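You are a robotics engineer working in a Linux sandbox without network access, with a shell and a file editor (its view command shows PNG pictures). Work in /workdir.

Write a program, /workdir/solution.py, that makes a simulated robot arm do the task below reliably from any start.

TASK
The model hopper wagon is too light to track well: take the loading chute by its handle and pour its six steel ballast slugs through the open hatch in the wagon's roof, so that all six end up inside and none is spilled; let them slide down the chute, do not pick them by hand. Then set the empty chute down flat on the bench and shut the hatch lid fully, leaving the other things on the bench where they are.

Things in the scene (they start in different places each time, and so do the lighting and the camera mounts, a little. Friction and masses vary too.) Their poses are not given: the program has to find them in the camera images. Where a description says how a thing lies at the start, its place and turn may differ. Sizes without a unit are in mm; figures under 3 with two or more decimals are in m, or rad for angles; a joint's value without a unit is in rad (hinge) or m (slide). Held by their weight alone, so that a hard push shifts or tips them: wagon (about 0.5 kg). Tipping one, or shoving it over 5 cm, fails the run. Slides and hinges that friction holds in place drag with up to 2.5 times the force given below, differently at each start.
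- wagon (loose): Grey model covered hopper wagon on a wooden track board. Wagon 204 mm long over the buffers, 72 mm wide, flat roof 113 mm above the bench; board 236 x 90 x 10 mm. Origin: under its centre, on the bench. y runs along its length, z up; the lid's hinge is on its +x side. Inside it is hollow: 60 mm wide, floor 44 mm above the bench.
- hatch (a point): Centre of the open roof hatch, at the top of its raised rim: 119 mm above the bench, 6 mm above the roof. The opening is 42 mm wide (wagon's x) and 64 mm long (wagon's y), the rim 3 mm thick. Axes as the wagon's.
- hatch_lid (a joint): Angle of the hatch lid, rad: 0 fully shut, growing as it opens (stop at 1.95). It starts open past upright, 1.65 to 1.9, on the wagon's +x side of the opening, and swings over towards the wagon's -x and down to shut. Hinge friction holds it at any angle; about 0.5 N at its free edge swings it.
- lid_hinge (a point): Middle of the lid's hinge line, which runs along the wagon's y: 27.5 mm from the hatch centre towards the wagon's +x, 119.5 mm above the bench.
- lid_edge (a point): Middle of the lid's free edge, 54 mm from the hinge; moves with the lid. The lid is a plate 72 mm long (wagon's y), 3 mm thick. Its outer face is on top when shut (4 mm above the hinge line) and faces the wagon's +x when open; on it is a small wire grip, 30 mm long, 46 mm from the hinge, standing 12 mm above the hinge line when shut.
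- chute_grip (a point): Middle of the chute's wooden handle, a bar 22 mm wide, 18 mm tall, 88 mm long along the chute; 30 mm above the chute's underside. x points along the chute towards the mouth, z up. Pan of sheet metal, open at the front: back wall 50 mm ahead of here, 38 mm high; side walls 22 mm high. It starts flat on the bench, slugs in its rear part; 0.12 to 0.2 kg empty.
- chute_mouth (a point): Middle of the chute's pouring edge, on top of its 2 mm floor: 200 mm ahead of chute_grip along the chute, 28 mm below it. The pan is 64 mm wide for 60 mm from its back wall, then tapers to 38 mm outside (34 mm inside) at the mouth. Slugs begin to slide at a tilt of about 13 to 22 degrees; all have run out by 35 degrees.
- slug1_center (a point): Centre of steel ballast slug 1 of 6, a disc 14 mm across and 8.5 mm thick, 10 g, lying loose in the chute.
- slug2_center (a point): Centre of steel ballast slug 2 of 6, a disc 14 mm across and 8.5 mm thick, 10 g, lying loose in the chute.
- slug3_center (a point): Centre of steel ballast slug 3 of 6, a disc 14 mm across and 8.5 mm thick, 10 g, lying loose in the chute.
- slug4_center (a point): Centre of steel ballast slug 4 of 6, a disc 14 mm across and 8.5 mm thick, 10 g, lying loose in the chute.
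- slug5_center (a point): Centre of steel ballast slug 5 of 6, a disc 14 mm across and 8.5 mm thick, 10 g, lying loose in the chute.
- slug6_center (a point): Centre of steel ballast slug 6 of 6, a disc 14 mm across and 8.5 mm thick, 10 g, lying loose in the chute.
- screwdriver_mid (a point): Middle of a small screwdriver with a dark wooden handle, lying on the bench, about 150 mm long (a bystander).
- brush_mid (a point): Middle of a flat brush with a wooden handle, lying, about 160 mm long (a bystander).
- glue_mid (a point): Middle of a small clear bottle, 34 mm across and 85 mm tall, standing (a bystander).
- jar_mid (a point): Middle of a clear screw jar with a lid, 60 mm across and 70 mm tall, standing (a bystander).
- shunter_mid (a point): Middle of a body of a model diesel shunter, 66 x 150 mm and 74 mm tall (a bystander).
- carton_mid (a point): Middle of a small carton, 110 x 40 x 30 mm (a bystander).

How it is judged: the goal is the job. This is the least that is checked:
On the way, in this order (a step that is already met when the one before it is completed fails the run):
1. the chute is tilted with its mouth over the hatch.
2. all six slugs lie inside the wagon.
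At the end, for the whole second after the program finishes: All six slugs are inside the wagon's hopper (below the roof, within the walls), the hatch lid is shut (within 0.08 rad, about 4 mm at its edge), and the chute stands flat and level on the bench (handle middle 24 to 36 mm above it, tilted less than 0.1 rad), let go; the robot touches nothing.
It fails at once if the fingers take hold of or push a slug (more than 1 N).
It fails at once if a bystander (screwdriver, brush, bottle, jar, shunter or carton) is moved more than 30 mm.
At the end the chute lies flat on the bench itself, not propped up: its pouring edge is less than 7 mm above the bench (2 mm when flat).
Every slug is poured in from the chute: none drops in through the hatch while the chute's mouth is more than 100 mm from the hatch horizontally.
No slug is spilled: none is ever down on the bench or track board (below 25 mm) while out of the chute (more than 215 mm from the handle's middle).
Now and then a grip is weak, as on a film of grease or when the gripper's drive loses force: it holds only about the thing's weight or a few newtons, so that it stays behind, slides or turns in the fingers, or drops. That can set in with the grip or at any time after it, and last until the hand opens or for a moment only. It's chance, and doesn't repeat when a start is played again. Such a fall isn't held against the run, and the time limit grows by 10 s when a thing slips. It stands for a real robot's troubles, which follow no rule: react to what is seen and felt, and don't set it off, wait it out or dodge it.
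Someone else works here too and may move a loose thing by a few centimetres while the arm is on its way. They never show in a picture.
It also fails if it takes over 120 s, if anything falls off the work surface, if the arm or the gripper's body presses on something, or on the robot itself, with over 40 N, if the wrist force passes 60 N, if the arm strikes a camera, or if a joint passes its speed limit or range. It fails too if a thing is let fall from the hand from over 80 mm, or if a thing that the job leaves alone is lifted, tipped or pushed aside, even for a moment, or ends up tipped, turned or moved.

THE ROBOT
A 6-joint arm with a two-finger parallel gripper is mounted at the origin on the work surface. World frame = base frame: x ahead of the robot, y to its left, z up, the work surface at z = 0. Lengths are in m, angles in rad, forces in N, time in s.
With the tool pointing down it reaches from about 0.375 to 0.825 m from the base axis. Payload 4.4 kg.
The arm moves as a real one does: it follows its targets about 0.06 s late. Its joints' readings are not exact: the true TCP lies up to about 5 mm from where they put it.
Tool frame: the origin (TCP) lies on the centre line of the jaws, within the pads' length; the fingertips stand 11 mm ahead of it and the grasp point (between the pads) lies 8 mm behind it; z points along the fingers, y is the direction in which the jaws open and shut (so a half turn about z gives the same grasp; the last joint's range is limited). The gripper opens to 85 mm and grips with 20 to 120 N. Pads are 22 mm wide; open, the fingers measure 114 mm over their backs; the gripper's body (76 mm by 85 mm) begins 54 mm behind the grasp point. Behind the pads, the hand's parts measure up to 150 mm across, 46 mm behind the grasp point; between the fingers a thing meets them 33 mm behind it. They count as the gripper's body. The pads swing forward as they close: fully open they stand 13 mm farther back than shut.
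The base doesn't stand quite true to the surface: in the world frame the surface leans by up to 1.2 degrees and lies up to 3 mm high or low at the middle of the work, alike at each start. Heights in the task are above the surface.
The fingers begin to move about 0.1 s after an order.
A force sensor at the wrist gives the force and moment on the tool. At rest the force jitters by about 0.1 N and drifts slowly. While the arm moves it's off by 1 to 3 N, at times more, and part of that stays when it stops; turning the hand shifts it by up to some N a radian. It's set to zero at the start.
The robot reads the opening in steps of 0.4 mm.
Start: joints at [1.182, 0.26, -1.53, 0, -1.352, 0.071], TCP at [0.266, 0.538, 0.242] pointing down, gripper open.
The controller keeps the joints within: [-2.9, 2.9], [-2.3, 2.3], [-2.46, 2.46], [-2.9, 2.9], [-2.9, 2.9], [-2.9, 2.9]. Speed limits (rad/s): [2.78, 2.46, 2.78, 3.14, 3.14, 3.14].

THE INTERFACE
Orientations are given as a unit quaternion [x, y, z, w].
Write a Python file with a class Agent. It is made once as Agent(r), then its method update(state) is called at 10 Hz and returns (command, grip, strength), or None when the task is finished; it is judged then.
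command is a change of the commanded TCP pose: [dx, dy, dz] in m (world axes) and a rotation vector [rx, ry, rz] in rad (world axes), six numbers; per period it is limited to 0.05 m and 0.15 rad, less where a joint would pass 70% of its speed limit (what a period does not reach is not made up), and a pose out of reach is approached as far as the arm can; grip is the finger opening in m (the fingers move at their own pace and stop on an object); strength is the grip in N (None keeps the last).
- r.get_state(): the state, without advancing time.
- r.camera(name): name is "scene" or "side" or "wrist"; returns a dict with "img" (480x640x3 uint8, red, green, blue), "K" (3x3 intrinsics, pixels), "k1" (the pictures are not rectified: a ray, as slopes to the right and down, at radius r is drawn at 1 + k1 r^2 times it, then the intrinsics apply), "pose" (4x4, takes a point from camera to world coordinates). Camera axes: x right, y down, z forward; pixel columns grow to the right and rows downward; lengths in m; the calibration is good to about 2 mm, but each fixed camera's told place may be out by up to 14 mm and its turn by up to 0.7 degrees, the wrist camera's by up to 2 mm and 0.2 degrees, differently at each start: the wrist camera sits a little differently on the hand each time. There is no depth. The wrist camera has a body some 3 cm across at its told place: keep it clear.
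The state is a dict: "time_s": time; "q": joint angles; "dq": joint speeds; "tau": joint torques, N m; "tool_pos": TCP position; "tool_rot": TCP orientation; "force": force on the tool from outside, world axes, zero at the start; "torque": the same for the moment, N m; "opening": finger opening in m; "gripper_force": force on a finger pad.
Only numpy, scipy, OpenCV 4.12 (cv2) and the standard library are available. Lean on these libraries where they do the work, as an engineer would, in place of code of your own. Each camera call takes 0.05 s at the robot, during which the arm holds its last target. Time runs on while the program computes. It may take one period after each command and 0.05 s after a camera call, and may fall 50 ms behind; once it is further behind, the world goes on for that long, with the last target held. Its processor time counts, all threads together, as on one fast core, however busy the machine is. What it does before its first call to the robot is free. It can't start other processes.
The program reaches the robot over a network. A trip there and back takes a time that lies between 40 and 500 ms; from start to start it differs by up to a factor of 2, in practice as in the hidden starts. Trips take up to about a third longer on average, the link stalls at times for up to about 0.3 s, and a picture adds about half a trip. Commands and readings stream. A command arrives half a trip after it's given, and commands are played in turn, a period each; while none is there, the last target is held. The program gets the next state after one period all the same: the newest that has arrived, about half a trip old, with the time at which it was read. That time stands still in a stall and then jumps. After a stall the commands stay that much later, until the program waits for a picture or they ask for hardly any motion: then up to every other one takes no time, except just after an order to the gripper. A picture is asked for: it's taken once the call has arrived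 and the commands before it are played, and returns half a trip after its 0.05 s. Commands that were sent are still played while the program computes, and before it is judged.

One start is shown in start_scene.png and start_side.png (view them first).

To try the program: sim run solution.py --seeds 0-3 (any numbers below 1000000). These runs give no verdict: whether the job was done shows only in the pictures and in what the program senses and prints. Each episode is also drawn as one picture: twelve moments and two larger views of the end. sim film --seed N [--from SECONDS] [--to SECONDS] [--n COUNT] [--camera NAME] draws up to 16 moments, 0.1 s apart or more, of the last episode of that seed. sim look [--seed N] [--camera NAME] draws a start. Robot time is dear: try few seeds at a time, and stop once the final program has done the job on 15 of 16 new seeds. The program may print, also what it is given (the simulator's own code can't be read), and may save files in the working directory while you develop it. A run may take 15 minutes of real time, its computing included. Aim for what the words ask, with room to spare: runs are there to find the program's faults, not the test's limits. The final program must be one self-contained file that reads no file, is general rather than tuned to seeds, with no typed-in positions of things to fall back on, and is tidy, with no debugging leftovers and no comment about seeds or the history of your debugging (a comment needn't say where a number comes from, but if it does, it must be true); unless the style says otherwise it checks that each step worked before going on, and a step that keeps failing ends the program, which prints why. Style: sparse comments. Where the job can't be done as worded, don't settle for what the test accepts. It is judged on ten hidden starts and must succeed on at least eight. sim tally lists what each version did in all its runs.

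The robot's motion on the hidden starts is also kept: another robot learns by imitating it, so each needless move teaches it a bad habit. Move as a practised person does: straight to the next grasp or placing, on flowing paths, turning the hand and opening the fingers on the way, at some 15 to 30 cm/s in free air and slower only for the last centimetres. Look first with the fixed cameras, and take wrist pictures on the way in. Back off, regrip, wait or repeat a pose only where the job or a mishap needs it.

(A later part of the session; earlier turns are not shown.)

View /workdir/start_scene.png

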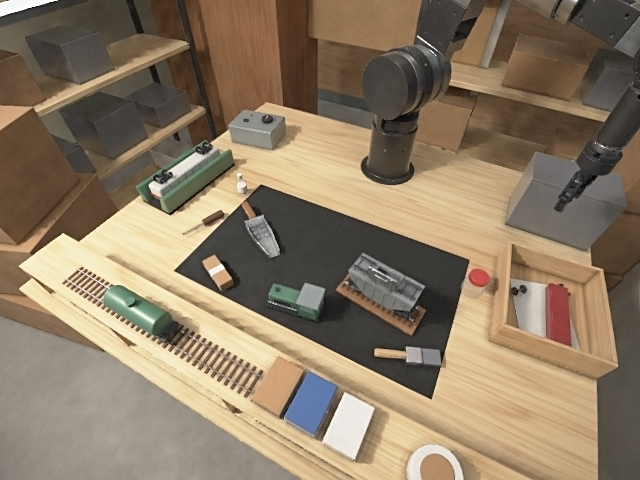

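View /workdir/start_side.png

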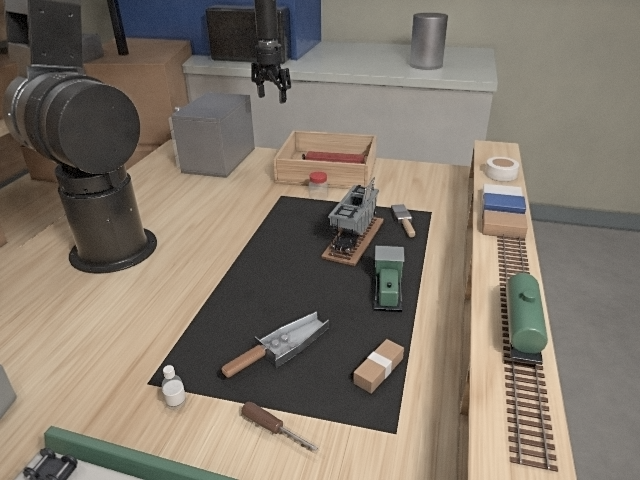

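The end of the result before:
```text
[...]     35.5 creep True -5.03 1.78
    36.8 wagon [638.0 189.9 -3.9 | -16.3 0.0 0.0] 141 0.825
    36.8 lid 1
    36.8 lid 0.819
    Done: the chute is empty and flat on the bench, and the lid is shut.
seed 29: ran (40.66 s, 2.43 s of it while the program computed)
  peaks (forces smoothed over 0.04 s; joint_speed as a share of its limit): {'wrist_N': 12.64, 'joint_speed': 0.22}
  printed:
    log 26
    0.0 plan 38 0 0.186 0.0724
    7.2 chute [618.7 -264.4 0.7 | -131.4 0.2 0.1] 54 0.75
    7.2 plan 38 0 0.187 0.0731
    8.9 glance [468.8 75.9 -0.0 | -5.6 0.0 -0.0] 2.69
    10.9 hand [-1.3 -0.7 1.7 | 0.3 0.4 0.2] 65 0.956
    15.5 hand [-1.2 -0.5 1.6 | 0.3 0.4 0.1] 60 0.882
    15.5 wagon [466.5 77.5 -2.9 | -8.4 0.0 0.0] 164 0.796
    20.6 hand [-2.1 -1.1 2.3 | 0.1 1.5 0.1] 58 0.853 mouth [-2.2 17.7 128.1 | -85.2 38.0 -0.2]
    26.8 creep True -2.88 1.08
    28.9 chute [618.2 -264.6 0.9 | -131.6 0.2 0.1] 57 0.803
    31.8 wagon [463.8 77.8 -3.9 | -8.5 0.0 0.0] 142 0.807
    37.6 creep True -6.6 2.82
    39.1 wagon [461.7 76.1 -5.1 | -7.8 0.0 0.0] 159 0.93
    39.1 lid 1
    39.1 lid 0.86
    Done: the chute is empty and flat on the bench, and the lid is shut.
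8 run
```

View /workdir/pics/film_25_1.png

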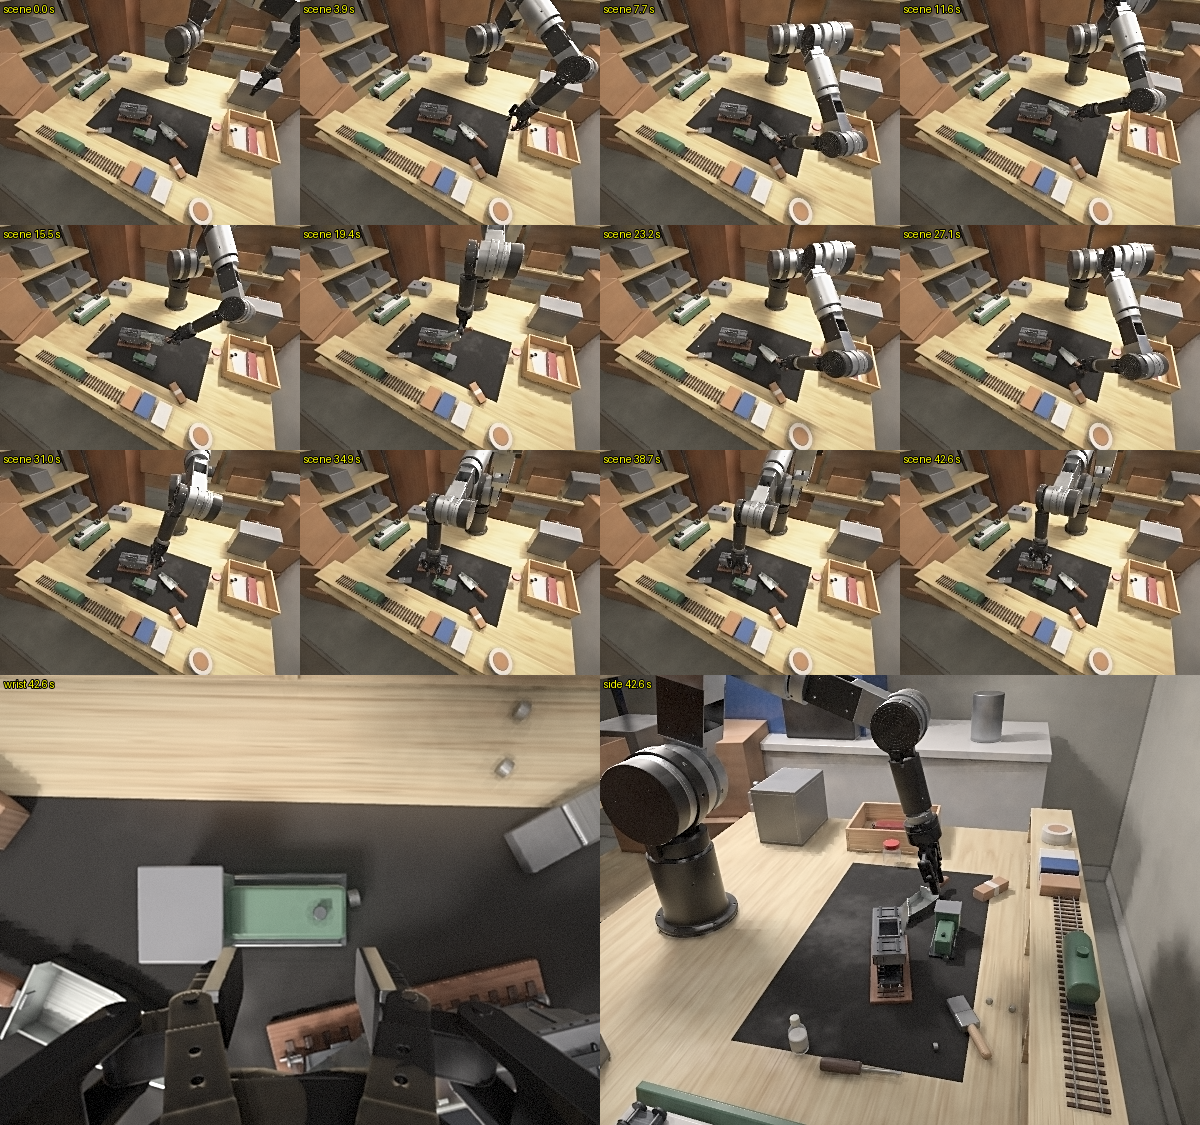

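```bash
cd /workdir; ls -t pics | head -20; wc solution.py; cat solution.py | sed -n 1,420p
```

```bash
cd /workdir; sed -n 421,1100p solution.py; sim tally
```

```text
film_45_29.png
film_45_28.png
film_45_27.png
film_45_26.png
film_45_25.png
film_45_24.png
film_45_23.png
film_45_22.png
v.png
film_37_21.png
film_37_20.png
film_37_19.png
film_37_9.png
v2.png
film_33_18.png
film_33_17.png
film_33_16.png
film_33_9.png
film_29_15.png
film_29_14.png
  924  5501 44578 solution.py
"""Pour the ballast slugs from the chute into the hopper wagon, put the chute back and shut the lid."""
from collections import deque, namedtuple

import cv2
import numpy as np
from scipy.ndimage import convolve1d, map_coordinates, maximum_filter
from scipy.spatial.transform import Rotation

cv2.setNumThreads(1)
MM = 1e-3
DEG = np.pi / 180


# ---------------------------------------------------------------- geometry

def wrap(angle):
    return (angle + np.pi) % (2 * np.pi) - np.pi


def frame(position=(0, 0, 0), yaw=0.0, pitch=0.0, roll=0.0):
    T = np.eye(4)
    T[:3, :3] = Rotation.from_euler("ZYX", [yaw, pitch, roll]).as_matrix()
    T[:3, 3] = position
    return T


def apply(T, points):
    return np.asarray(points) @ T[:3, :3].T + T[:3, 3]


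def heading(T):
    return np.arctan2(T[1, 0], T[0, 0])


def dip(T):
    """Angle by which a frame's x axis points below the horizontal."""
    return -np.arcsin(T[2, 0])


def level(T, point):
    """The upright pose that has the same heading as T and keeps one of its points in place."""
    upright = frame(yaw=heading(T))
    upright[:3, 3] = apply(T, point) - apply(upright, point)
    return upright


def about(point, **angles):
    return frame(point, **angles) @ frame(-np.asarray(point))


def outline(corners, z=None, closed=True, weight=1.0, step=6.0):
    """Edge samples along a polyline in mm: rows of point, tangent and weight."""
    corners = np.array([c if z is None else (*c, z) for c in corners], float)
    if closed:
        corners = np.vstack([corners, corners[0]])
    rows = []
    for a, b in zip(corners, corners[1:]):
        length = np.linalg.norm(b - a)
        n = max(2, round(length / step))
        rows += [[*(a + (b - a) * u) * MM, *(b - a) / length, weight] for u in (np.arange(n) + 0.5) / n]
    return np.array(rows)


def rectangle(x0, x1, y0, y1):
    return [(x0, y0), (x1, y0), (x1, y1), (x0, y1)]


def patch(x0, x1, y0, y1, z, step=10.0):
    xs, ys = (np.linspace(a, b, 1 + round((b - a) / step)) for a, b in ((x0, x1), (y0, y1)))
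    return np.array([(x, y, z) for x in xs for y in ys]) * MM


def prism(corners, z0, z1):
    return np.array([(*c, z) for c in corners for z in (z0, z1)]) * MM


# ---------------------------------------------------------------- the things
# Seen from above, the brighter side of each edge is on its left.
# The chute's frame has its origin on the bench, under the middle of the handle.

HATCH = np.array([0, 0, 119]) * MM
HINGE = np.array([27.5, 0, 119.5]) * MM
MOUTH = np.array([200, 0, 0]) * MM
GRASP_POINT = np.array([18, 0, 31]) * MM
PAN = [(50, -32), (110, -32), (200, -19), (200, 19), (110, 32), (50, 32)]

ROOF_EDGES = np.vstack(
    [outline([(35.4 * s, -90 * s), (35.4 * s, 90 * s)], 113, closed=False, step=7) for s in (-1, 1)]
    + [outline([(34 * s, 90 * s), (-34 * s, 90 * s)], 113, closed=False, step=3) for s in (-1, 1)]
    + [outline(rectangle(x - 4.3, x + 4.3, y - 23, y + 23)[::-1], 117, weight=0.4, step=9)
       for x in (-18, 18) for y in (-64, 64)])
HATCH_EDGES = outline(rectangle(-21, 21, -32, 32)[::-1], 119, step=4)
WAGON_EDGES = np.vstack([ROOF_EDGES, HATCH_EDGES])
WAGON_OUTLINE = np.vstack([outline(rectangle(-35, 35, -90, 90), 113, step=12),
                           outline(rectangle(-45, 45, -118, 118), 10, step=12)])
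CHUTE_EDGES = np.vstack([
    outline(PAN[:3], 22, closed=False), outline(PAN[3:], 22, closed=False),
    outline([(200, -15), (200, 15)], 2, closed=False, step=4),
    outline([(49, 32), (49, 9)], 38, closed=False, step=4),
    outline([(49, -9), (49, -32)], 38, closed=False, step=4),
    outline([(38, 11), (-38, 11)], 34, closed=False), outline([(-38, -11), (38, -11)], 34, closed=False),
    outline([(-44, 7), (-44, -7)], 34, closed=False, step=4)])

CHUTE_HULLS = [np.vstack([prism(PAN, 0, 22), prism(rectangle(49, 51, -32, 32), 0, 38)]),
               prism(rectangle(-44, 50, -11, 11), 21, 39)]
WAGON_HULLS = [prism(rectangle(-36, 36, -90, 90), 30, 119), prism(rectangle(-45, 45, -118, 118), 0, 10),
               prism(rectangle(27, 50, -36, 36), 119, 174)]

# Colour templates for the fixed cameras: points, the cue expected there, and its weight.
WAGON_COLOURS = [
    (patch(-28, 28, -82, 82, 113, 14), "metal", 1.0),
    (outline(rectangle(-39, 39, -112, 112), 10, step=12)[:, :3], "wood", 2.0),
    (outline(rectangle(-57, 57, -130, 130), 10, step=14)[:, :3], "wood", -1.0)]
CHUTE_COLOURS = [
    (np.vstack([patch(62, 125, -20, 20, 22), patch(135, 190, -10, 10, 22)]), "metal", 1.0),
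    (outline([(50, -46), (112, -46), (216, -30), (216, 30), (112, 46), (50, 46)], 22, False, step=12)[:, :3],
     "metal", -1.0),
    (patch(-36, 36, -4, 4, 35, 8), "wood", 1.0),
    (outline([(36, 26), (-58, 26), (-58, -26), (36, -26)], 35, False, step=12)[:, :3], "wood", -0.5)]


def lid_frame(angle):
    """Frame at the hinge, with -x along the lid and z out of its outer face."""
    return frame(HINGE, pitch=angle)


LID_EDGES = outline([(-14, 36), (-54, 36), (-54, -36), (-14, -36)], 3, closed=False, step=4)
SHUT_WAGON_EDGES = np.vstack([ROOF_EDGES, outline(rectangle(-26.5, 24.5, -36, 36), 123.5, step=4)])


# ---------------------------------------------------------------- vision

GLARE = 2.1  # pixels, per unit of contrast, by which an edge shows too far towards its dark side
Fit = namedtuple("Fit", "pose count share")  # number and share of the visible edge samples that fit


class Picture:
    def __init__(self, shot):
        self.rgb = np.ascontiguousarray(shot["img"])
        self.K, self.k1, self.pose = np.array(shot["K"]), shot["k1"], np.array(shot["pose"])
        self.grey = np.sqrt(cv2.cvtColor(self.rgb, cv2.COLOR_RGB2GRAY).astype(np.float32) / 255)
        self.clear = np.zeros(self.grey.shape, np.uint8)
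        self.clear[3:-3, 3:-3] = 1

    def use_blue(self):
        """In blue light the grey roof stands out from the wooden board under it."""
        self.grey = np.sqrt(self.rgb[..., 2].astype(np.float32) / 255)
        return self

    def project(self, points):
        p = (points - self.pose[:3, 3]) @ self.pose[:3, :3]
        slope = p[..., :2] / np.maximum(p[..., 2:], 0.01)
        r2 = np.minimum((slope ** 2).sum(-1, keepdims=True), 4.0)
        return slope * (1 + self.k1 * r2) * np.diag(self.K)[:2] + self.K[:2, 2]

    def hide(self, T, hulls, margin=4):
        """Leave out the part of the picture that a thing covers."""
        for hull in hulls:
            polygon = cv2.convexHull(self.project(apply(T, hull)).round().astype(np.int32))
            cv2.fillConvexPoly(self.clear, polygon, 0)
            cv2.polylines(self.clear, [polygon], True, 0, 2 * margin)

    @staticmethod
    def sample(image, uv):
        return map_coordinates(image, [uv[..., 1], uv[..., 0]], order=1)

    def top_view(self, T, xs, ys, z):
        """Function that redraws an image on a grid at height z in frame T."""
        grid = np.stack(np.broadcast_arrays(xs[:, None], ys[None, :], z), -1)
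        uv = self.project(apply(T, grid)).astype(np.float32)
        return lambda image: cv2.remap(image, uv, None, cv2.INTER_LINEAR)

    def colours(self):
        r, g, b = cv2.split(self.rgb.astype(np.float32))
        value = np.maximum(r, g)
        warmth = (r - b) / (r + 20)
        redness = (r - g) / (r + 20)
        greyness = np.clip((0.2 - np.abs(warmth)) / 0.08, 0, 1) * np.clip((redness + 0.12) / 0.06, 0, 1)
        return {"metal": greyness * np.clip((value - 70) / 70, 0, 1),
                "wood": np.clip((warmth - 0.18) / 0.1, 0, 1) * np.clip((redness - 0.08) / 0.1, 0, 1),
                "paint": ((redness > 0.36) | (redness < -0.12)).astype(np.float32),
                "white": ((greyness > 0.5) & (value > 130)).astype(np.float32)}

    def edge_profiles(self, T, edges, reach):
        """Pixels and normals of the edge samples, and the step in brightness across them at -reach..reach."""
        uv = self.project(apply(T, edges[:, :3]))
        along = self.project(apply(T, edges[:, :3] + MM * edges[:, 3:6])) - uv
        along /= np.linalg.norm(along, axis=1, keepdims=True) + 1e-9
        normal = np.c_[along[:, 1], -along[:, 0]]
        line = uv[:, None] + np.arange(-reach - 1, reach + 2)[:, None] * normal[:, None]
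        profile = sum(self.sample(self.grey, line + k * along[:, None]) for k in (-1.5, 0, 1.5)) / 3
        seen = self.sample(self.clear, line[:, [0, reach + 1, -1]]).min(1) > 0
        return uv, normal, profile[:, 2:] - profile[:, :-2], seen


def match(picture, T, edges, colours, half, yaws, cell, signed=0.0):
    """Scores of a model slid over +-half and turned by yaws in the plane of frame T."""
    pad = int(max(np.hypot(*p[:, :2].T).max() for p in [edges] + [c[0] for c in colours]) / cell) + 2
    nx, ny = (int(h / cell) for h in half)
    xs, ys = (np.arange(-n - pad, n + pad + 1) * cell for n in (nx, ny))
    smooth = cv2.GaussianBlur(picture.grey, (0, 0), 0.8)
    levels = np.round(edges[:, 2] / 0.012).astype(int)
    slopes = {}
    for level in set(levels):
        view = picture.top_view(T, xs, ys, edges[levels == level, 2].mean())
        gx, gy = (cv2.Sobel(view(smooth), cv2.CV_32F, *order, scale=0.25) for order in ((0, 1), (1, 0)))
        gain = cv2.erode(view(picture.clear), None) / np.sqrt(gx ** 2 + gy ** 2 + 0.06 ** 2)
        gx, gy = gx * gain, gy * gain
        fields = [gx ** 2 - gy ** 2, 2 * gx * gy] + ([gx, gy] if signed else [])
        slopes[level] = [cv2.GaussianBlur(field, (0, 0), 0.6) for field in fields]
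    cues = picture.colours() if colours else {}
    tints = [picture.top_view(T, xs, ys, points[0, 2])(cues[cue] * picture.clear) for points, cue, _ in colours]

    scores = np.zeros((len(yaws), 2 * nx + 1, 2 * ny + 1), np.float32)
    for score, yaw in zip(scores, yaws):
        terms = [(tint, points, np.full(len(points), weight / len(points)))
                 for tint, (points, _, weight) in zip(tints, colours)]
        for level, fields in slopes.items():
            part = edges[levels == level]
            left = np.arctan2(part[:, 4], part[:, 3]) + yaw + np.pi / 2
            shares = [np.cos(2 * left), np.sin(2 * left), signed * np.cos(left), signed * np.sin(left)]
            terms += [(f, part[:, :3], 2 * s * part[:, 6] / edges[:, 6].sum()) for f, s in zip(fields, shares)]
        turn = frame(yaw=yaw)
        for field, points, weights in terms:
            cells = np.round(apply(turn, points)[:, :2] / cell).astype(int) + pad
            for (i, j), weight in zip(cells.tolist(), weights.tolist()):
                cv2.scaleAdd(field[i:i + 2 * nx + 1, j:j + 2 * ny + 1], weight, score, score)
    return scores


def best_matches(scores, T, yaws, cell, count=1):
    peaks = np.argwhere(scores == maximum_filter(scores, 3))
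    peaks = peaks[np.argsort(-scores[tuple(peaks.T)])[:count]]
    return [T @ frame([(i - scores.shape[1] // 2) * cell, (j - scores.shape[2] // 2) * cell, 0], yaws[k])
            for k, i, j in peaks]


def crop(scores, cells):
    i, j = np.array(scores.shape[1:]) // 2
    return scores[:, i - cells:i + cells + 1, j - cells:j + cells + 1]


def best_fit(fits):
    return max(fits, key=lambda fit: fit.count * fit.share)


def find_on_bench(pictures, edges, colours, around, half, yaws):
    """Rough pose and its score, from the scene camera and if given the side camera, which may be a few cells out."""
    cell = 5 * MM
    total, *others = (match(picture, around, edges, colours, half, yaws, cell) for picture in pictures)
    for scores in others:
        total += 0.7 * maximum_filter(scores, (1, 7, 13))
    k, i, j = np.unravel_index(total.argmax(), total.shape)
    offset = [(i - total.shape[1] // 2) * cell, (j - total.shape[2] // 2) * cell, 0]
    return around @ frame(offset, yaws[k]), total.max() / (1 + 0.7 * len(others))


def shifted(T, twist):
    D = np.eye(4)
    D[:3, :3], D[:3, 3] = cv2.Rodrigues(twist[3:])[0], twist[:3]
    return T @ D


def refine(picture, prior, edges, spread, reaches=(5, 3, 2, 2), contrary=0.4):
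    """Fit a pose to the picture's edges; those that are bright on the wrong side count by `contrary`."""
    twist = np.zeros(6)
    for reach in reaches:
        uv, normal, step, seen = picture.edge_profiles(shifted(prior, twist), edges, reach + 1)
        offsets, rows = np.arange(-reach - 1, reach + 2), np.arange(len(edges))
        strength = np.maximum(step, -contrary * step)
        peak = (strength * np.exp(-0.5 * (offsets / (reach + 1)) ** 2))[:, 1:-1].argmax(1) + 1
        before, top, after = (strength[rows, peak + k] for k in (-1, 0, 1))
        found = seen & (top > 0.02) & (top >= np.maximum(before, after))
        if found.sum() < 12:
            return Fit(prior, 0, 0.0)
        shift = offsets[peak] + 0.5 * (after - before) / (2 * top - before - after + 1e-6) + GLARE * step[rows, peak]
        target, normal, points = (uv + shift[:, None] * normal)[found], normal[found], edges[found, :3]
        weight = (edges[:, 6] * np.minimum(top / 0.08, 1))[found]

        def errors(x):
            return ((picture.project(apply(shifted(prior, x), points)) - target) * normal).sum(1)

        for _ in range(3):
            error = errors(twist)
            slope = np.stack([errors(twist + 1e-5 * axis) - error for axis in np.eye(6)], 1) / 1e-5
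            trust = weight / np.sqrt(1 + (error / (0.3 * reach)) ** 2)
            twist = twist - np.linalg.lstsq(np.vstack([trust[:, None] * slope, np.diag(1.5 / spread)]),
                                            np.r_[trust * error, 1.5 * twist / spread], rcond=None)[0]
    pose = shifted(prior, twist)
    millimetre = picture.K[0, 0] * MM / np.linalg.norm(apply(pose, points) - picture.pose[:3, 3], axis=1)
    good = int((np.abs(errors(twist)) < np.maximum(1.0, 0.9 * millimetre)).sum())
    return Fit(pose, good, good / seen.sum())


def locate(picture, guess, edges, reach=0.065):
    """Fit of a thing standing on the bench near a guess, from a wrist picture."""
    cell, yaws = 2.5 * MM, np.arange(-24, 25, 2) * DEG
    guess = frame(guess[:3, 3], heading(guess))
    scores = match(picture, guess, edges, [], (reach, reach), yaws, cell, signed=1.5)
    spread = np.array([0.05, 0.05, 0.01, 1 * DEG, 1 * DEG, 0.3])
    fits = []
    for T in best_matches(scores, guess, yaws, cell, 3) + best_matches(crop(scores, 5), guess, yaws, cell, 1):
        ray = picture.pose[:3, 3] - apply(T, edges[:, :3].mean(0))
        fits += [refine(picture, frame(ray * rise / ray[2]) @ T, edges, spread) for rise in (0, -4 * MM, 4 * MM)]
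    return best_fit(fits)


def locate_in_hand(picture, guess):
    """Fit of the held chute, which may have turned or slid between the pads since the guess."""
    spread = np.array([4 * MM, 2 * MM, 3 * MM, 0.7 * DEG, 3 * DEG, 2 * DEG])
    fits = [refine(picture, guess, CHUTE_EDGES, spread, contrary=0.9)]
    for slide, sink in ((0, 0), (0, 6), (10, 0), (10, 8), (-10, 0), (20, 4)):
        for pitch in (0, 4, 8, 13, 19, 26, 34, -5):
            if fits[-1].share > 0.8 and fits[-1].count > 25:
                return fits[-1]
            start = guess @ frame([slide * MM, 0, -sink * MM]) @ about(GRASP_POINT, pitch=pitch * DEG)
            fits.append(refine(picture, start, CHUTE_EDGES, spread, (12, 7, 4, 2, 2), 0.9))
        if max(fit.share for fit in fits) > 0.6:
            break
    return best_fit(fits)


def find_wagon_near(picture, guess, half):
    """Pose of the wagon in one fixed camera, or None if it doesn't show."""
    rough, score = find_on_bench([picture], WAGON_OUTLINE, WAGON_COLOURS, guess, half, np.arange(-18, 19, 3) * DEG)
    spread = np.array([0.01, 0.01, 1e-4, 1e-3, 1e-3, 0.05])
    return refine(picture, rough, WAGON_OUTLINE, spread, (2, 2)).pose if score > 1.5 else None


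def evidence(picture, T, edges):
    """How well these edges show, from 0 to 1."""
    _, _, step, seen = picture.edge_profiles(T, edges, 1)
    return np.minimum(np.abs(step).max(1) / 0.1, 1)[seen].sum() / max(seen.sum(), len(seen) / 2)


def lid_evidence(picture, wagon, angles):
    return max(evidence(picture, wagon @ lid_frame(angle), LID_EDGES) for angle in angles)


def slugs_show(picture, chute):
    """The bare pan is brushed lengthwise, so only a slug makes sharp changes along it."""
    xs, ys = np.arange(60, 200, 0.5) * MM, np.arange(-28, 28.1, 0.5) * MM
    view = picture.top_view(chute, xs, ys, 7 * MM)
    grey = cv2.GaussianBlur(view(picture.grey), (0, 0), sigmaX=2.0, sigmaY=1.2)
    inside = np.abs(ys) < np.interp(xs, [0.11, 0.2], [0.024, 0.011])[:, None]
    inside &= ((xs > 0.08) & (xs < 0.188))[:, None] & (cv2.erode(view(picture.clear), np.ones((13, 5))) > 0)
    bend = np.abs(cv2.Sobel(grey, cv2.CV_32F, 0, 2)) * inside
    return cv2.blur(np.minimum(bend, 0.04), (17, 25)).max() > 0.011


def tall_things(scene, side):
    """Points at the height of the taller bystanders where both fixed cameras show one standing."""
    xs, ys, top = np.arange(0.25, 0.88, 0.005), np.arange(-0.52, 0.52, 0.005), 0.075
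    masks = []
    for picture in (scene, side):
        cues = picture.colours()
        high, low = (picture.top_view(np.eye(4), xs, ys, z) for z in (top, 0.03))
        body = maximum_filter(low(cues["paint"] + cues["white"]), 3)
        masks.append(high(picture.clear) * (high(cues["paint"]) + high(cues["white"]) * body) > 0.5)
    i, j = np.nonzero(masks[0] & maximum_filter(masks[1], (11, 17)))
    return np.c_[xs[i], ys[j], np.full(len(i), top)]


# ---------------------------------------------------------------- the arm
# A hand pose is (x, y, z, yaw, pitch, roll); all angles zero is pointing down, camera ahead.

PERIOD = 0.1
DOWN = frame(roll=np.pi)
MOUNT = np.eye(4)
MOUNT[:3, :3] = Rotation.from_rotvec([-0.20855, -0.20866, 1.56118]).as_matrix()
MOUNT[:3, 3] = [0.0673, -0.00027, -0.13136]
SHOULDER, UPPER_ARM, FOREARM, TOOL = 0.3451, 0.3758, 0.5142, 0.3542
SHOULDER_OFFSET, WRIST_OFFSET = 0.0211, -0.0638
JOINT_LOW = np.array([-2.8, -2.2, -2.455, -2.7, -2.7, -2.897])
JOINT_HIGH = np.array([2.8, 2.2, -0.3, 2.7, -0.28, 2.897])  # short of a straight elbow or wrist
JOINT_SPARE = np.array([0.1, 0.1, 0.07, 0.1, 0.12, 0.015])
JOINT_PACE = np.array([0.7, 0.5, 0.6, 1.0, 1.0, 1.5])
TURN_PACE = 1.3

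CHUTE_POINTS = np.vstack([patch(50, 110, -32, 32, 0, 30), patch(130, 200, -21, 21, 0, 21),
                          patch(-44, 40, -11, 11, 21, 21)])
WAGON_BOXES = np.array([[(-45, -118, 0), (45, 118, 10)], [(-36, -102, 0), (36, 102, 60)],
                        [(-36, -90, 0), (36, 90, 119)], [(28, -36, 119), (57, 36, 176)]]) * MM


def hand_spheres(opening):
    """Spheres (centre in the tool frame, radius) that cover the hand."""
    fingers = [(0, s * y, z, r) for s in (-1, 1) for y, z, r in ((opening / MM / 2 + 4, -5, 16), (45, -55, 25))]
    return np.array(fingers + [(0, 0, z, 48) for z in (-95, -130, -170, -220)] + [(67, 0, -131, 22)]) * MM


def tool_frames(poses):
    poses = np.atleast_2d(poses)
    T = np.tile(np.eye(4), (len(poses), 1, 1))
    T[:, :3, :3] = Rotation.from_euler("ZYX", poses[:, 3:]).as_matrix()
    T[:, :3, 3] = poses[:, :3]
    return T @ DOWN


def hand_pose(T, near=None):
    """Hand pose of a tool frame, its yaw counted from `near` or else from the direction away from the base."""
    pose = np.r_[T[:3, 3], Rotation.from_matrix((T @ DOWN)[:3, :3]).as_euler("ZYX")]
    near = np.arctan2(pose[1], pose[0]) if near is None else near
    pose[3] = near + wrap(pose[3] - near)
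    return pose


def joints(poses):
    """Inverse kinematics on the branch the arm starts in."""
    poses = np.atleast_2d(poses)
    T = tool_frames(poses)
    wrist = T[:, :3, 3] - TOOL * T[:, :3, 2] - [0, 0, SHOULDER]
    axis5 = np.cross([0, 0, 1], wrist)
    axis5 /= np.linalg.norm(axis5, axis=1, keepdims=True)
    for _ in range(6):
        x, y, z = (wrist - WRIST_OFFSET * axis5).T
        out = np.sqrt(x ** 2 + y ** 2 - SHOULDER_OFFSET ** 2)
        q1 = np.arctan2(y, x) - np.arctan2(SHOULDER_OFFSET, out)
        bend = np.arccos(np.clip((out ** 2 + z ** 2 - UPPER_ARM ** 2 - FOREARM ** 2)
                                 / (2 * UPPER_ARM * FOREARM), -1, 1))
```

```text
        q2 = np.arctan2(out, z) - np.arctan2(FOREARM * np.sin(bend), UPPER_ARM + FOREARM * np.cos(bend))
        forearm = Rotation.from_euler("ZY", np.c_[q1, q2 + bend])
        q4, q5, q6 = (forearm.inv() * Rotation.from_matrix(T[:, :3, :3])).as_euler("ZYZ").T
        axis5 = forearm.apply(np.c_[-np.sin(q4), np.cos(q4), 0 * q4])
    unwound = q1 - poses[:, 3]
    return np.c_[q1, q2, -bend, q4, -q5, unwound + wrap(q6 - np.pi - unwound)]


def joint_margin(poses, spare=0.0):
    q = joints(poses)
    return (np.minimum(q - JOINT_LOW, JOINT_HIGH - q) - spare).min()


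def spheres_along(poses, spheres):
    T = tool_frames(poses)
    return np.einsum("nij,kj->nki", T[:, :3, :3], spheres[:, :3]) + T[:, None, :3, 3]


def wagon_gaps(poses, spheres, wagon):
    """Distance to the wagon for each pose and each sphere."""
    centres = apply(np.linalg.inv(wagon), spheres_along(poses, spheres))[:, :, None]
    outside = np.maximum(WAGON_BOXES[:, 0] - centres, centres - WAGON_BOXES[:, 1])
    distance = np.linalg.norm(np.maximum(outside, 0), axis=-1) + np.minimum(outside.max(-1), 0)
    return distance.min(-1) - spheres[:, 3]


def bystander_gaps(pose, spheres, obstacles):
    offsets = spheres_along(pose, spheres)[0][:, None] - obstacles
    offsets[..., 2] = np.maximum(offsets[..., 2] - 0.008, 0)
    return np.linalg.norm(offsets, axis=-1).min(1, initial=1.0) - spheres[:, 3]


def with_chute(held, opening=0.022):
    """Spheres that cover the hand and the chute in it."""
    return np.vstack([hand_spheres(opening), np.c_[apply(held, CHUTE_POINTS), np.zeros(len(CHUTE_POINTS))]])


def above(pose, height, pitch=0.0):
    return pose + [0, 0, height, 0, pitch, 0]


def sweep(a, b):
    """Poses from a to b; a long way bends round the base as the arm does."""
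    poses = np.linspace(a, b, 9)
    poses[:, :2] *= (np.linspace(np.hypot(*a[:2]), np.hypot(*b[:2]), 9) / np.hypot(*poses[:, :2].T))[:, None]
    return poses


def flow(start, legs, blend=0.8):
    """Poses, one a period, along legs (pose, speed) with rounded corners and gentle starts."""
    poses, times = [start], [0.0]
    probes = np.array([[0, 0, 0, 0], [0.13, 0, 0.1, 0]])
    for goal, speed in legs:
        steps = sweep(poses[-1], goal)
        travel = np.linalg.norm(np.diff(spheres_along(steps, probes), axis=0), axis=-1) / [speed, 1.4 * speed]
        turning = np.abs(np.diff(joints(steps), axis=0)) / JOINT_PACE
        spin = np.linalg.norm(np.diff(steps[:, 3:], axis=0), axis=1) / TURN_PACE
        times += list(times[-1] + np.cumsum(np.c_[travel, turning, spin].max(1) + 1e-6))
        poses += list(steps[1:])
    window = np.hanning(round(blend / PERIOD) + 1)[1:-1]
    pad = len(window) // 2
    n = max(1, int(np.ceil(times[-1] / PERIOD)))
    clock = np.arange(1 - pad, n + pad + 1) * times[-1] / n
    path = np.stack([np.interp(clock, times, column) for column in np.array(poses).T], 1)
    path = convolve1d(path, window / window.sum(), axis=0, mode="nearest")
    path[-1] = poses[-1]
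    return path


# ---------------------------------------------------------------- the job

FAST, BRISK, SLOW = 0.28, 0.14, 0.05
CARRY_TILT, POUR_TILT = -9 * DEG, 37 * DEG
VIEW_HEIGHT = 0.085
APPROACH_OPENING, FULL_OPENING = 0.056, 0.085
FIRM, GENTLE = 110, 35
TRIES = 4


class Failure(Exception):
    """The job can't be finished."""


class Mishap(Exception):
    """The chute has to be taken again."""


class ChuteLost(Mishap):
    """The chute has to be found again first."""


def grasp_offset(lean):
    """The chute in the tool frame. Leaning the hand back lets the wrist camera see along the pan."""
    return np.linalg.inv(frame(GRASP_POINT, pitch=-lean) @ DOWN @ frame([0, 0, 0.008]))


def pouring(wagon, way, tilt, aside=0.0, up=0.0, ahead=0.0):
    """The chute lengthwise over the roof, angled a little clear of the lid, its mouth just inside the hatch."""
    mouth = [-1 * MM - aside, way * (ahead - 15 * MM), 129 * MM + up]
    return wagon @ frame(mouth, way * 85 * DEG, tilt) @ frame(-MOUTH)


def watching(wagon, way, lean):
    """The carried chute beside the hatch, where the wrist camera sees past it onto the roof."""
    return pouring(wagon, way, CARRY_TILT, aside=0.09, up=0.035, ahead=0.04 + max(0.0, 0.1 * (26 * DEG - lean)))


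class Agent:
    def __init__(self, r):
        self.robot = r
        self.state = r.get_state()
        start = frame(self.state["tool_pos"])
        start[:3, :3] = Rotation.from_quat(self.state["tool_rot"]).as_matrix()
        self.pose = hand_pose(start)
        self.opening, self.strength = FULL_OPENING, FIRM
        self.carrying = self.emptied = False
        self.forces = deque(maxlen=5)
        self.script = self.job()

    def update(self, state):
        self.state = state
        self.forces.append(state["force"][2])
        try:
            goal = next(self.script)
        except StopIteration:
            return None
        except Failure as failure:
            print("Giving up:", failure)
            return None
        before, after = tool_frames([self.pose, goal])[:, :3, :3]
        command = np.r_[goal[:3] - self.pose[:3], Rotation.from_matrix(after @ before.T).as_rotvec()]
        self.pose = goal
        return command, self.opening, self.strength

    def job(self):
        self.survey()
        for _ in range(TRIES + 1):
            try:
                yield from self.empty_chute()
                break
            except Mishap as mishap:
                print(f"At {self.state['time_s']:.1f} s: {mishap}")
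                if isinstance(mishap, ChuteLost):
                    yield from self.stand_back()
                    self.survey()
        else:
            raise Failure("the chute could not be emptied and put back")
        yield from self.shut_lid()
        print("Done: the chute is empty and flat on the bench, and the lid is shut.")

    def empty_chute(self):
        yield from self.approach()
        if self.emptied:
            return
        yield from self.pick_up()
        yield from self.carry_to_wagon()
        yield from self.pour()
        yield from self.put_back()

    # ---- moving

    def follow(self, path):
        for pose in path:
            step = pose - self.pose
            yield pose
            if self.carrying and self.state["opening"] < 0.012:
                for share in (0.8, 0.6, 0.4, 0.2):
                    yield self.pose + share * step
                raise ChuteLost("the chute slipped out of the fingers")

    def move(self, *legs, blend=0.8):
        yield from self.follow(flow(self.pose, legs, blend))

    def wait(self, periods):
        yield from self.follow([self.pose] * periods)

    def creep(self, depth, force):
        """Go on straight down until this much more force is felt, never far ahead of the arm's last reading."""
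        bottom, rest, time = self.pose[2] - depth, np.median(self.forces), None
        for _ in range(60):
            if self.state["force"][2] - rest > force:
                return True
            if self.pose[2] < bottom:
                break
            fresh, time = self.state["time_s"] != time, self.state["time_s"]
            lead = self.state["tool_pos"][2] - self.pose[2]
            yield above(self.pose, -fresh * np.clip(2.2 * MM - lead, 0, 0.5 * MM))
        return False

    def travel(self, goal, speed=FAST, first=(), last=()):
        """Go to a pose by the lowest way that stays above the bystanders and clear of the wagon."""
        spheres = with_chute(self.held) if self.carrying else hand_spheres(self.opening)
        ends = [first[-1][0] if first else self.pose, goal]
        fixed = np.array([self.pose, *ends, last[-1][0] if last else goal])
        best, best_score = None, -np.inf
        for height in np.arange(0.15 if self.carrying else 0.13, 0.29, 0.02):
            vias = [above(pose, max(0.0, height - pose[2])) for pose in ends]
            if self.carrying:
                tilt = 0.0 if self.emptied else CARRY_TILT
                vias = [above(via, 0, tilt - dip(tool_frames(via)[0] @ self.held)) for via in vias]
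            path = flow(self.pose, [*first, (vias[0], speed), (vias[1], speed), (goal, speed), *last])
            # Near its ends the way may be as close to the wagon as the ends themselves are.
            away = np.linalg.norm((spheres_along(path, spheres)[:, None] - spheres_along(fixed, spheres))[..., :2], axis=-1)
            wanted = np.minimum(0.028, (wagon_gaps(fixed, spheres, self.wagon) - 0.008 + 0.25 * away).min(1))
            shortfall = min(0.0, (wagon_gaps(path, spheres, self.wagon) - wanted).min()) + min(0.0, joint_margin(path))
            if shortfall - 0.04 * height > best_score:
                best, best_score = path, shortfall - 0.04 * height
            if shortfall == 0:
                break
        yield from self.follow(best)

    def stand_back(self):
        self.carrying, self.opening = False, FULL_OPENING
        yield from self.wait(3)
        yield from self.move((np.r_[self.pose[:2], 0.3, self.pose[3], 0, 0], BRISK))

    def holding(self, chute, near=None):
        return hand_pose(chute @ np.linalg.inv(self.held), near)

    # ---- looking

    def look(self):
        """A wrist picture with the fingers left out, and the tool's frame when it was taken."""
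        picture = Picture(self.robot.camera("wrist"))
        self.state = self.robot.get_state()
        tool = picture.pose @ np.linalg.inv(MOUNT)
        reached = hand_pose(tool, self.pose[3])
        if np.abs(reached - self.pose)[3:].max() > 3 * DEG:  # the controller has cut a command short
            self.pose = reached
        gap = self.state["opening"] / MM / 2
        picture.hide(tool, [prism(rectangle(-11, 11, s * gap, s * (gap + 12)), -45, 9) for s in (-1, 1)]
                     + [prism(rectangle(-40, 19, -gap - 22, gap + 22), -70, -42),
                        prism(rectangle(-40, 8, -75, 75), -70, -35)], 2)
        return picture, tool

    def survey(self):
        pictures = [Picture(self.robot.camera(name)) for name in ("scene", "side")]
        bench = frame([0.55, 0, 0]), (0.27, 0.45)
        wagon, score = find_on_bench(pictures, WAGON_OUTLINE, WAGON_COLOURS, *bench, np.arange(-90, 90, 5) * DEG)
        if score < 1.2:
            raise Failure("the wagon is not in sight")
        views = [find_wagon_near(picture, wagon, (0.035, 0.05)) for picture in pictures]
        lid_side = [sum(lid_evidence(picture, view @ frame(yaw=turn), np.arange(1.65, 1.95, 0.05))
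                        for picture, view in zip(pictures, views) if view is not None) for turn in (0, np.pi)]
        self.wagon = (wagon if views[0] is None else views[0]) @ frame(yaw=np.pi * np.argmax(lid_side))
        for picture, view in zip(pictures, views):
            picture.hide(wagon if view is None else view, WAGON_HULLS, 2)
        self.chute, score = find_on_bench(pictures, CHUTE_EDGES[::2], CHUTE_COLOURS, *bench,
                                          np.arange(-180, 180, 4) * DEG)
        if score < 1.2:
            raise Failure("the chute is not in sight")
        for picture in pictures:
            picture.hide(self.chute, CHUTE_HULLS, 3)
        self.obstacles = tall_things(*pictures)
        self.scene_error = None

    def glance_at_wagon(self):
        """Follow the wagon with the scene camera, in case it has been moved."""
        picture = Picture(self.robot.camera("scene"))
        picture.pose[:3, 3] += self.scene_error
        wagon = find_wagon_near(picture, self.wagon, (0.06, 0.06))
        if wagon is not None:
            self.wagon = wagon
        self.state = self.robot.get_state()

    def see_wagon(self, picture):
        fit = locate(picture.use_blue(), self.wagon, WAGON_EDGES)
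        if fit.count < 45 or fit.share < 0.5:
            self.glance_at_wagon()
            return False
        self.wagon = level(fit.pose, HATCH)
        return True

    def see_in_hand(self, picture, tool):
        """Update the chute's pose in the hand; returns how far its mouth has slipped."""
        fit = locate_in_hand(picture, tool @ self.held)
        if fit.count < 15 or fit.share < 0.4:
            raise ChuteLost("the chute is not seen in the hand")
        slip = np.linalg.norm(apply(fit.pose, MOUTH) - apply(tool @ self.held, MOUTH))
        self.held = np.linalg.inv(tool) @ fit.pose
        return slip

    # ---- planning

    def pour_ways(self, held, lean, start, spare=0.0):
        """Directions along the wagon in which the arm can pour, each with the hand pose to go to first."""
        ways = {}
        for way in (-1, 1):
            stages = [watching(self.wagon, way, lean)] + [pouring(self.wagon, way, t) for t in (0, POUR_TILT + 0.1)]
            poses = [hand_pose(T @ np.linalg.inv(held)) for T in stages]
            if joint_margin(np.vstack([sweep(start, poses[0]), poses]), spare) > 0:
                ways[way] = poses[0]
        return ways

    def grasps(self, held, near):
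        """Hand poses on the handle. Where the last joint can't turn far enough,
        the closing fingers swing the chute the rest of the way."""
        square = hand_pose(self.chute @ np.linalg.inv(held), near)
        sense = np.sign(joints(square)[0, 5])
        swings = np.arange(0, 21, 2) * DEG
        for turns, sense in ((0, sense), (sense, -sense))[:2 if near is None else 1]:
            places = [self.chute @ about([0.08, 0, 0], yaw=sense * swing) for swing in swings]
            poses = np.array([hand_pose(T @ np.linalg.inv(held), square[3] + 2 * np.pi * turns) for T in places])
            last_joint = np.abs(joints(np.vstack([poses, above(poses, 0.15, CARRY_TILT)]))[:, 5]).reshape(2, -1)
            for k in np.flatnonzero(last_joint.max(0) < 2.875)[:1]:
                yield poses[k], places[k], swings[k]

    def plan_grasp(self, near=None):
        """Lean the hand as far as the arm's reach and the things around the handle allow."""
        options = []
        for lean in np.arange(38, 1, -4) * DEG:
            held = grasp_offset(lean)
            for grasp, place, swing in self.grasps(held, near):
                stages = np.array([grasp, above(grasp, VIEW_HEIGHT), above(grasp, 0.15, CARRY_TILT)])
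                ways = self.pour_ways(held, lean, stages[-1], JOINT_SPARE)
                if not ways or joint_margin(stages, JOINT_SPARE) < 0:
                    continue
                spheres = with_chute(held, FULL_OPENING if swing else APPROACH_OPENING)
                gaps = np.minimum(wagon_gaps(stages, spheres, self.wagon).min(0),
                                  bystander_gaps(grasp, spheres, self.obstacles))
                crowding = np.maximum(0.0, 0.016 - gaps).sum()
                turn = min(abs(pose[3] - grasp[3]) for pose in ways.values())
                options.append((4 * swing + 40 * crowding + 0.1 * turn - lean, lean, grasp, place, swing))
            if options and min(option[0] for option in options) < 4 * DEG - lean + 0.05:
                break
        if not options:
            raise Failure("the chute or the hatch is out of reach")
        _, self.lean, self.grasp, self.place, self.swing = min(options, key=lambda option: option[0])
        self.held = grasp_offset(self.lean)
        self.opening = FULL_OPENING if self.swing else APPROACH_OPENING

    # ---- steps

    def see_chute(self):
        """Find the chute on the bench from just above its handle."""
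        picture, _ = self.look()
        fit = locate(picture, self.chute, CHUTE_EDGES)
        if fit.count < 30 or fit.share < 0.55:
            raise ChuteLost("the chute is not where it should be")
        chute = level(fit.pose, GRASP_POINT)
        if self.scene_error is None:
            error = (chute[:3, 3] - self.chute[:3, 3]) * [1, 1, 0]
            self.scene_error = error * (np.linalg.norm(error) < 0.024)  # more than that, and it was moved
            self.wagon = frame(self.scene_error) @ self.wagon
            self.obstacles = self.obstacles + self.scene_error
        self.chute, self.bench_lean = chute, np.linalg.inv(chute) @ fit.pose
        self.emptied = self.emptied and not slugs_show(picture, fit.pose)
        if self.emptied and (fit.pose[2, 2] < np.cos(4 * DEG) or apply(fit.pose, GRASP_POINT)[2] > 0.045):
            raise Failure("the chute is propped up on something")

    def approach(self):
        over_handle = np.linalg.norm(self.pose[:2] - self.chute[:2, 3]) < 0.06 and self.pose[2] < 0.13
        if not over_handle:
            self.plan_grasp()
            yield from self.travel(above(self.grasp, VIEW_HEIGHT))
        elif self.pose[2] < self.grasp[2] + VIEW_HEIGHT - 0.01:
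            yield from self.move((above(self.grasp, VIEW_HEIGHT), BRISK))
        self.see_chute()

    def pick_up(self):
        if wagon_gaps([self.pose, self.grasp], hand_spheres(self.opening), self.wagon).min() < 0.05:
            self.glance_at_wagon()
        try:
            self.plan_grasp(self.pose[3])
        except Failure:
            raise ChuteLost("the chute has been turned out of the wrist's range") from None
        self.strength = FIRM
        yield from self.move((above(self.grasp, 0.045), BRISK), (above(self.grasp, 0.012), BRISK),
                             (self.grasp, SLOW), blend=0.7)
        while self.swing and self.opening > 0.02:
            self.opening -= 0.006
            yield self.pose
        self.opening = 0.0
        yield self.pose
        self.glance_at_wagon()
        for _ in range(15):
            if self.state["gripper_force"] > 20 or self.state["opening"] < 0.012:
                break
            yield self.pose
        if not 0.017 < self.state["opening"] < 0.026:
            yield from self.let_go()
            raise Mishap("the fingers missed the handle")

        self.chute, self.place = self.place, self.place @ self.bench_lean
        yield from self.move((above(self.grasp, 0.02), 0.08), blend=0.5)
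        picture, tool = self.look()
        self.see_in_hand(picture, tool)
        lifted = apply(np.linalg.inv(self.place) @ tool @ self.held, [[0.05, 0, 0], MOUTH])[:, 2]
        askew = abs(heading(np.linalg.inv(grasp_offset(self.lean)) @ self.held))
        if lifted.min() < 0.006:
            yield from self.move((above(self.pose, -np.clip(lifted[0] - 0.004, 0, 0.017)), SLOW), blend=0.5)
            yield from self.let_go()
            raise Mishap("the chute slipped as it was lifted")
        if self.swing and askew > 1.5 * DEG:
            turn = about([0.08, 0, 0], yaw=np.sign(joints(self.pose)[0, 5]) * (askew + 4 * DEG))
            self.chute = self.chute @ turn
            self.grasp = hand_pose(self.chute @ np.linalg.inv(grasp_offset(self.lean)), self.pose[3])
            yield from self.move((above(self.grasp, 0.024 - lifted[0]), SLOW), blend=0.5)
            yield from self.let_go()
            raise Mishap("the handle jammed askew, so the chute is turned to be taken squarely")
        self.carrying = True

    def let_go(self):
        self.carrying, self.opening = False, APPROACH_OPENING
        yield from self.wait(3)

    def carry_to_wagon(self):
        for attempt in range(TRIES):
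            ways = self.pour_ways(self.held, self.lean, above(self.pose, max(0.0, 0.17 - self.pose[2])))
            if not ways:
                yield from self.put_back()
                raise Mishap("the hatch can't be reached with this grip")
            self.way = min(ways, key=lambda way: 0.2 * abs(ways[way][3] - self.pose[3])
                           + np.linalg.norm(ways[way][:3] - self.pose[:3]))
            yield from self.travel(above(ways[self.way], 0.015 * attempt), 0.24)
            picture, tool = self.look()
            slip = self.see_in_hand(picture, tool)
            picture.hide(tool @ self.held, CHUTE_HULLS)
            if slip > 0.012:
                print(f"At {self.state['time_s']:.1f} s: the chute's mouth has slipped by {slip / MM:.0f} mm")
            if self.see_wagon(picture) and slip < 0.012 and joint_margin([self.tilted(0), self.tilted(POUR_TILT)]) > 0:
                return
        yield from self.put_back()
        raise Failure("the chute could not be lined up with the hatch")

    def tilted(self, tilt, **offsets):
        return self.holding(pouring(self.wagon, self.way, tilt, **offsets), self.pose[3])

    def pour(self):
        legs = [(self.tilted(0, up=0.012, aside=0.012), BRISK), (self.tilted(3 * DEG, up=0.005), 0.06),
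                (self.tilted(10 * DEG), 0.05)]
        legs += [(self.tilted(tilt), 0.035) for tilt in np.linspace(10 * DEG, POUR_TILT, 6)[1:]]
        for _ in range(TRIES):
            yield from self.move(*legs)
            yield from self.wait(2)
            picture, tool = self.look()
            slip = self.see_in_hand(picture, tool)
            self.emptied = not slugs_show(picture, tool @ self.held)
            if self.emptied:
                break
            print(f"At {self.state['time_s']:.1f} s: slugs are stuck in the chute")
            legs = [(self.tilted(POUR_TILT + 6 * DEG, ahead=ahead), 0.2) for ahead in (0.004, -0.004, 0.0)]
        else:
            raise Failure("the slugs stay stuck in the chute")
        for _ in range(TRIES):
            if slip < 0.012:
                break
            print(f"At {self.state['time_s']:.1f} s: the chute's mouth has slipped by {slip / MM:.0f} mm")
            yield from self.move((self.tilted(10 * DEG, up=0.04), BRISK))
            slip = self.see_in_hand(*self.look())

    def put_back(self):
        """Set the chute down where it was taken from, mouth first, keeping off the wagon."""
        down = self.holding(self.place @ about(GRASP_POINT, pitch=1 * DEG), self.grasp[3])
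        away = np.r_[down[:2] - self.wagon[:2, 3], np.zeros(4)]
        for _ in range(8):
            if wagon_gaps(down, with_chute(self.held), self.wagon).min() > 0.003:
                break
            down = down + 0.004 * away / np.linalg.norm(away)
        first = []
        if dip(tool_frames(self.pose)[0] @ self.held) > 25 * DEG:
            first = [(self.tilted(25 * DEG, up=0.02), BRISK), (self.tilted(0, up=0.04, aside=0.02), FAST)]
        yield from self.travel(above(down, 0.04), first=first,
                               last=[(above(down, 0.015), 0.1), (above(down, 0.005), 0.03)])
        self.strength = GENTLE
        yield from self.creep(0.011, 2.0)
        yield from self.let_go()
        yield from self.move((above(down, VIEW_HEIGHT), BRISK))
        poured = self.emptied
        self.see_chute()
        if poured and not self.emptied:
            raise Mishap("slugs are left in the chute")

    def fingertip(self, way, x, z, lean=12 * DEG, back=0.03):
        """Pose of the shut hand with its tip's leading edge at this place on the wagon, beside the lid's wire grip."""
        edge = self.wagon @ frame([x, -way * back, z], pitch=-lean)
        return hand_pose(edge @ frame([0.0075, 0, 0.011], way * 90 * DEG) @ DOWN)

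    def lid_is_shut(self, pressed):
        picture = self.look()[0].use_blue()
        wagon = locate(picture, self.wagon, SHUT_WAGON_EDGES, 0.045).pose
        stayed = np.linalg.norm(apply(wagon, HATCH) - apply(self.wagon, HATCH)) < 0.01
        shut = lid_evidence(picture, wagon, (0.0, 0.03))
        ajar = lid_evidence(picture, wagon, np.arange(0.12, 0.8, 0.04))
        return evidence(picture, wagon, HATCH_EDGES) < 0.6 and shut > ajar - (0.2 if pressed and stayed else 0.0)

    def shut_lid(self):
        """Push near the free edge and a little towards the hinge, so as not to tip the wagon."""
        self.opening, self.strength = 0.0, GENTLE
        way = min((-1, 1), key=lambda way: abs(self.fingertip(way, 0, 0)[3] - self.pose[3]))
        arc = [apply(lid_frame(angle), [-radius, 0, 0.004]) for angle, radius in
               zip(np.linspace(78 * DEG, 0.1, 8), np.linspace(0.043, 0.038, 8))]
        for attempt in range(TRIES):
            yield from self.travel(self.fingertip(way, 0.065, 0.2 + 0.012 * attempt, 6 * DEG, 0.022))
            if not self.see_wagon(self.look()[0]):
                continue
            yield from self.move((self.fingertip(way, 0.068, 0.162), 0.1),
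                                 *[(self.fingertip(way, x, z), 0.06) for x, _, z in arc])
            pressed = yield from self.creep(0.01, 3.5)
            yield from self.move((self.fingertip(way, -0.01, 0.2, back=0.022), BRISK), blend=0.6)
            if self.lid_is_shut(pressed):
                return
            print(f"At {self.state['time_s']:.1f} s: the lid is not shut")
        raise Failure("the lid could not be shut")
version 1, dev/grab.py: 16 runs, on seeds 0-15; peak wrist force 0 N, highest fall 0 mm, largest shift of a thing to be left alone 0 mm
version 2, dev/explore.py: 1 runs, on seeds 0; peak wrist force 2 N, highest fall 0 mm, largest shift of a thing to be left alone 0 mm
version 3, dev/dev.py: 1 runs, on seeds 6; peak wrist force 60 N, highest fall 58 mm, largest shift of a thing to be left alone 0 mm
version 4, dev/dev.py: 1 runs, on seeds 0; peak wrist force 51 N, highest fall 54 mm, largest shift of a thing to be left alone 0 mm
version 5, dev/dev.py: 6 runs, on seeds 1-6; peak wrist force 22 N, highest fall 96 mm, largest shift of a thing to be left alone 0 mm
version 6, dev/dev.py: 4 runs, on seeds 1,9,14-15; peak wrist force 23 N, highest fall 66 mm, largest shift of a thing to be left alone 0 mm
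version 7, dev/dev.py: 4 runs, on seeds 9,16-18; peak wrist force 33 N, highest fall 63 mm, largest shift of a thing to be left alone 6 mm
version 8, dev/dev.py: 4 runs, on seeds 9,19-21; peak wrist force 19 N, highest fall 63 mm, largest shift of a thing to be left alone 0 mm
version 9, dev/dev.py: 8 runs, on seeds 22-29; peak wrist force 23 N, highest fall 65 mm, largest shift of a thing to be left alone 0 mm
The program as it stands hasn't run.
```

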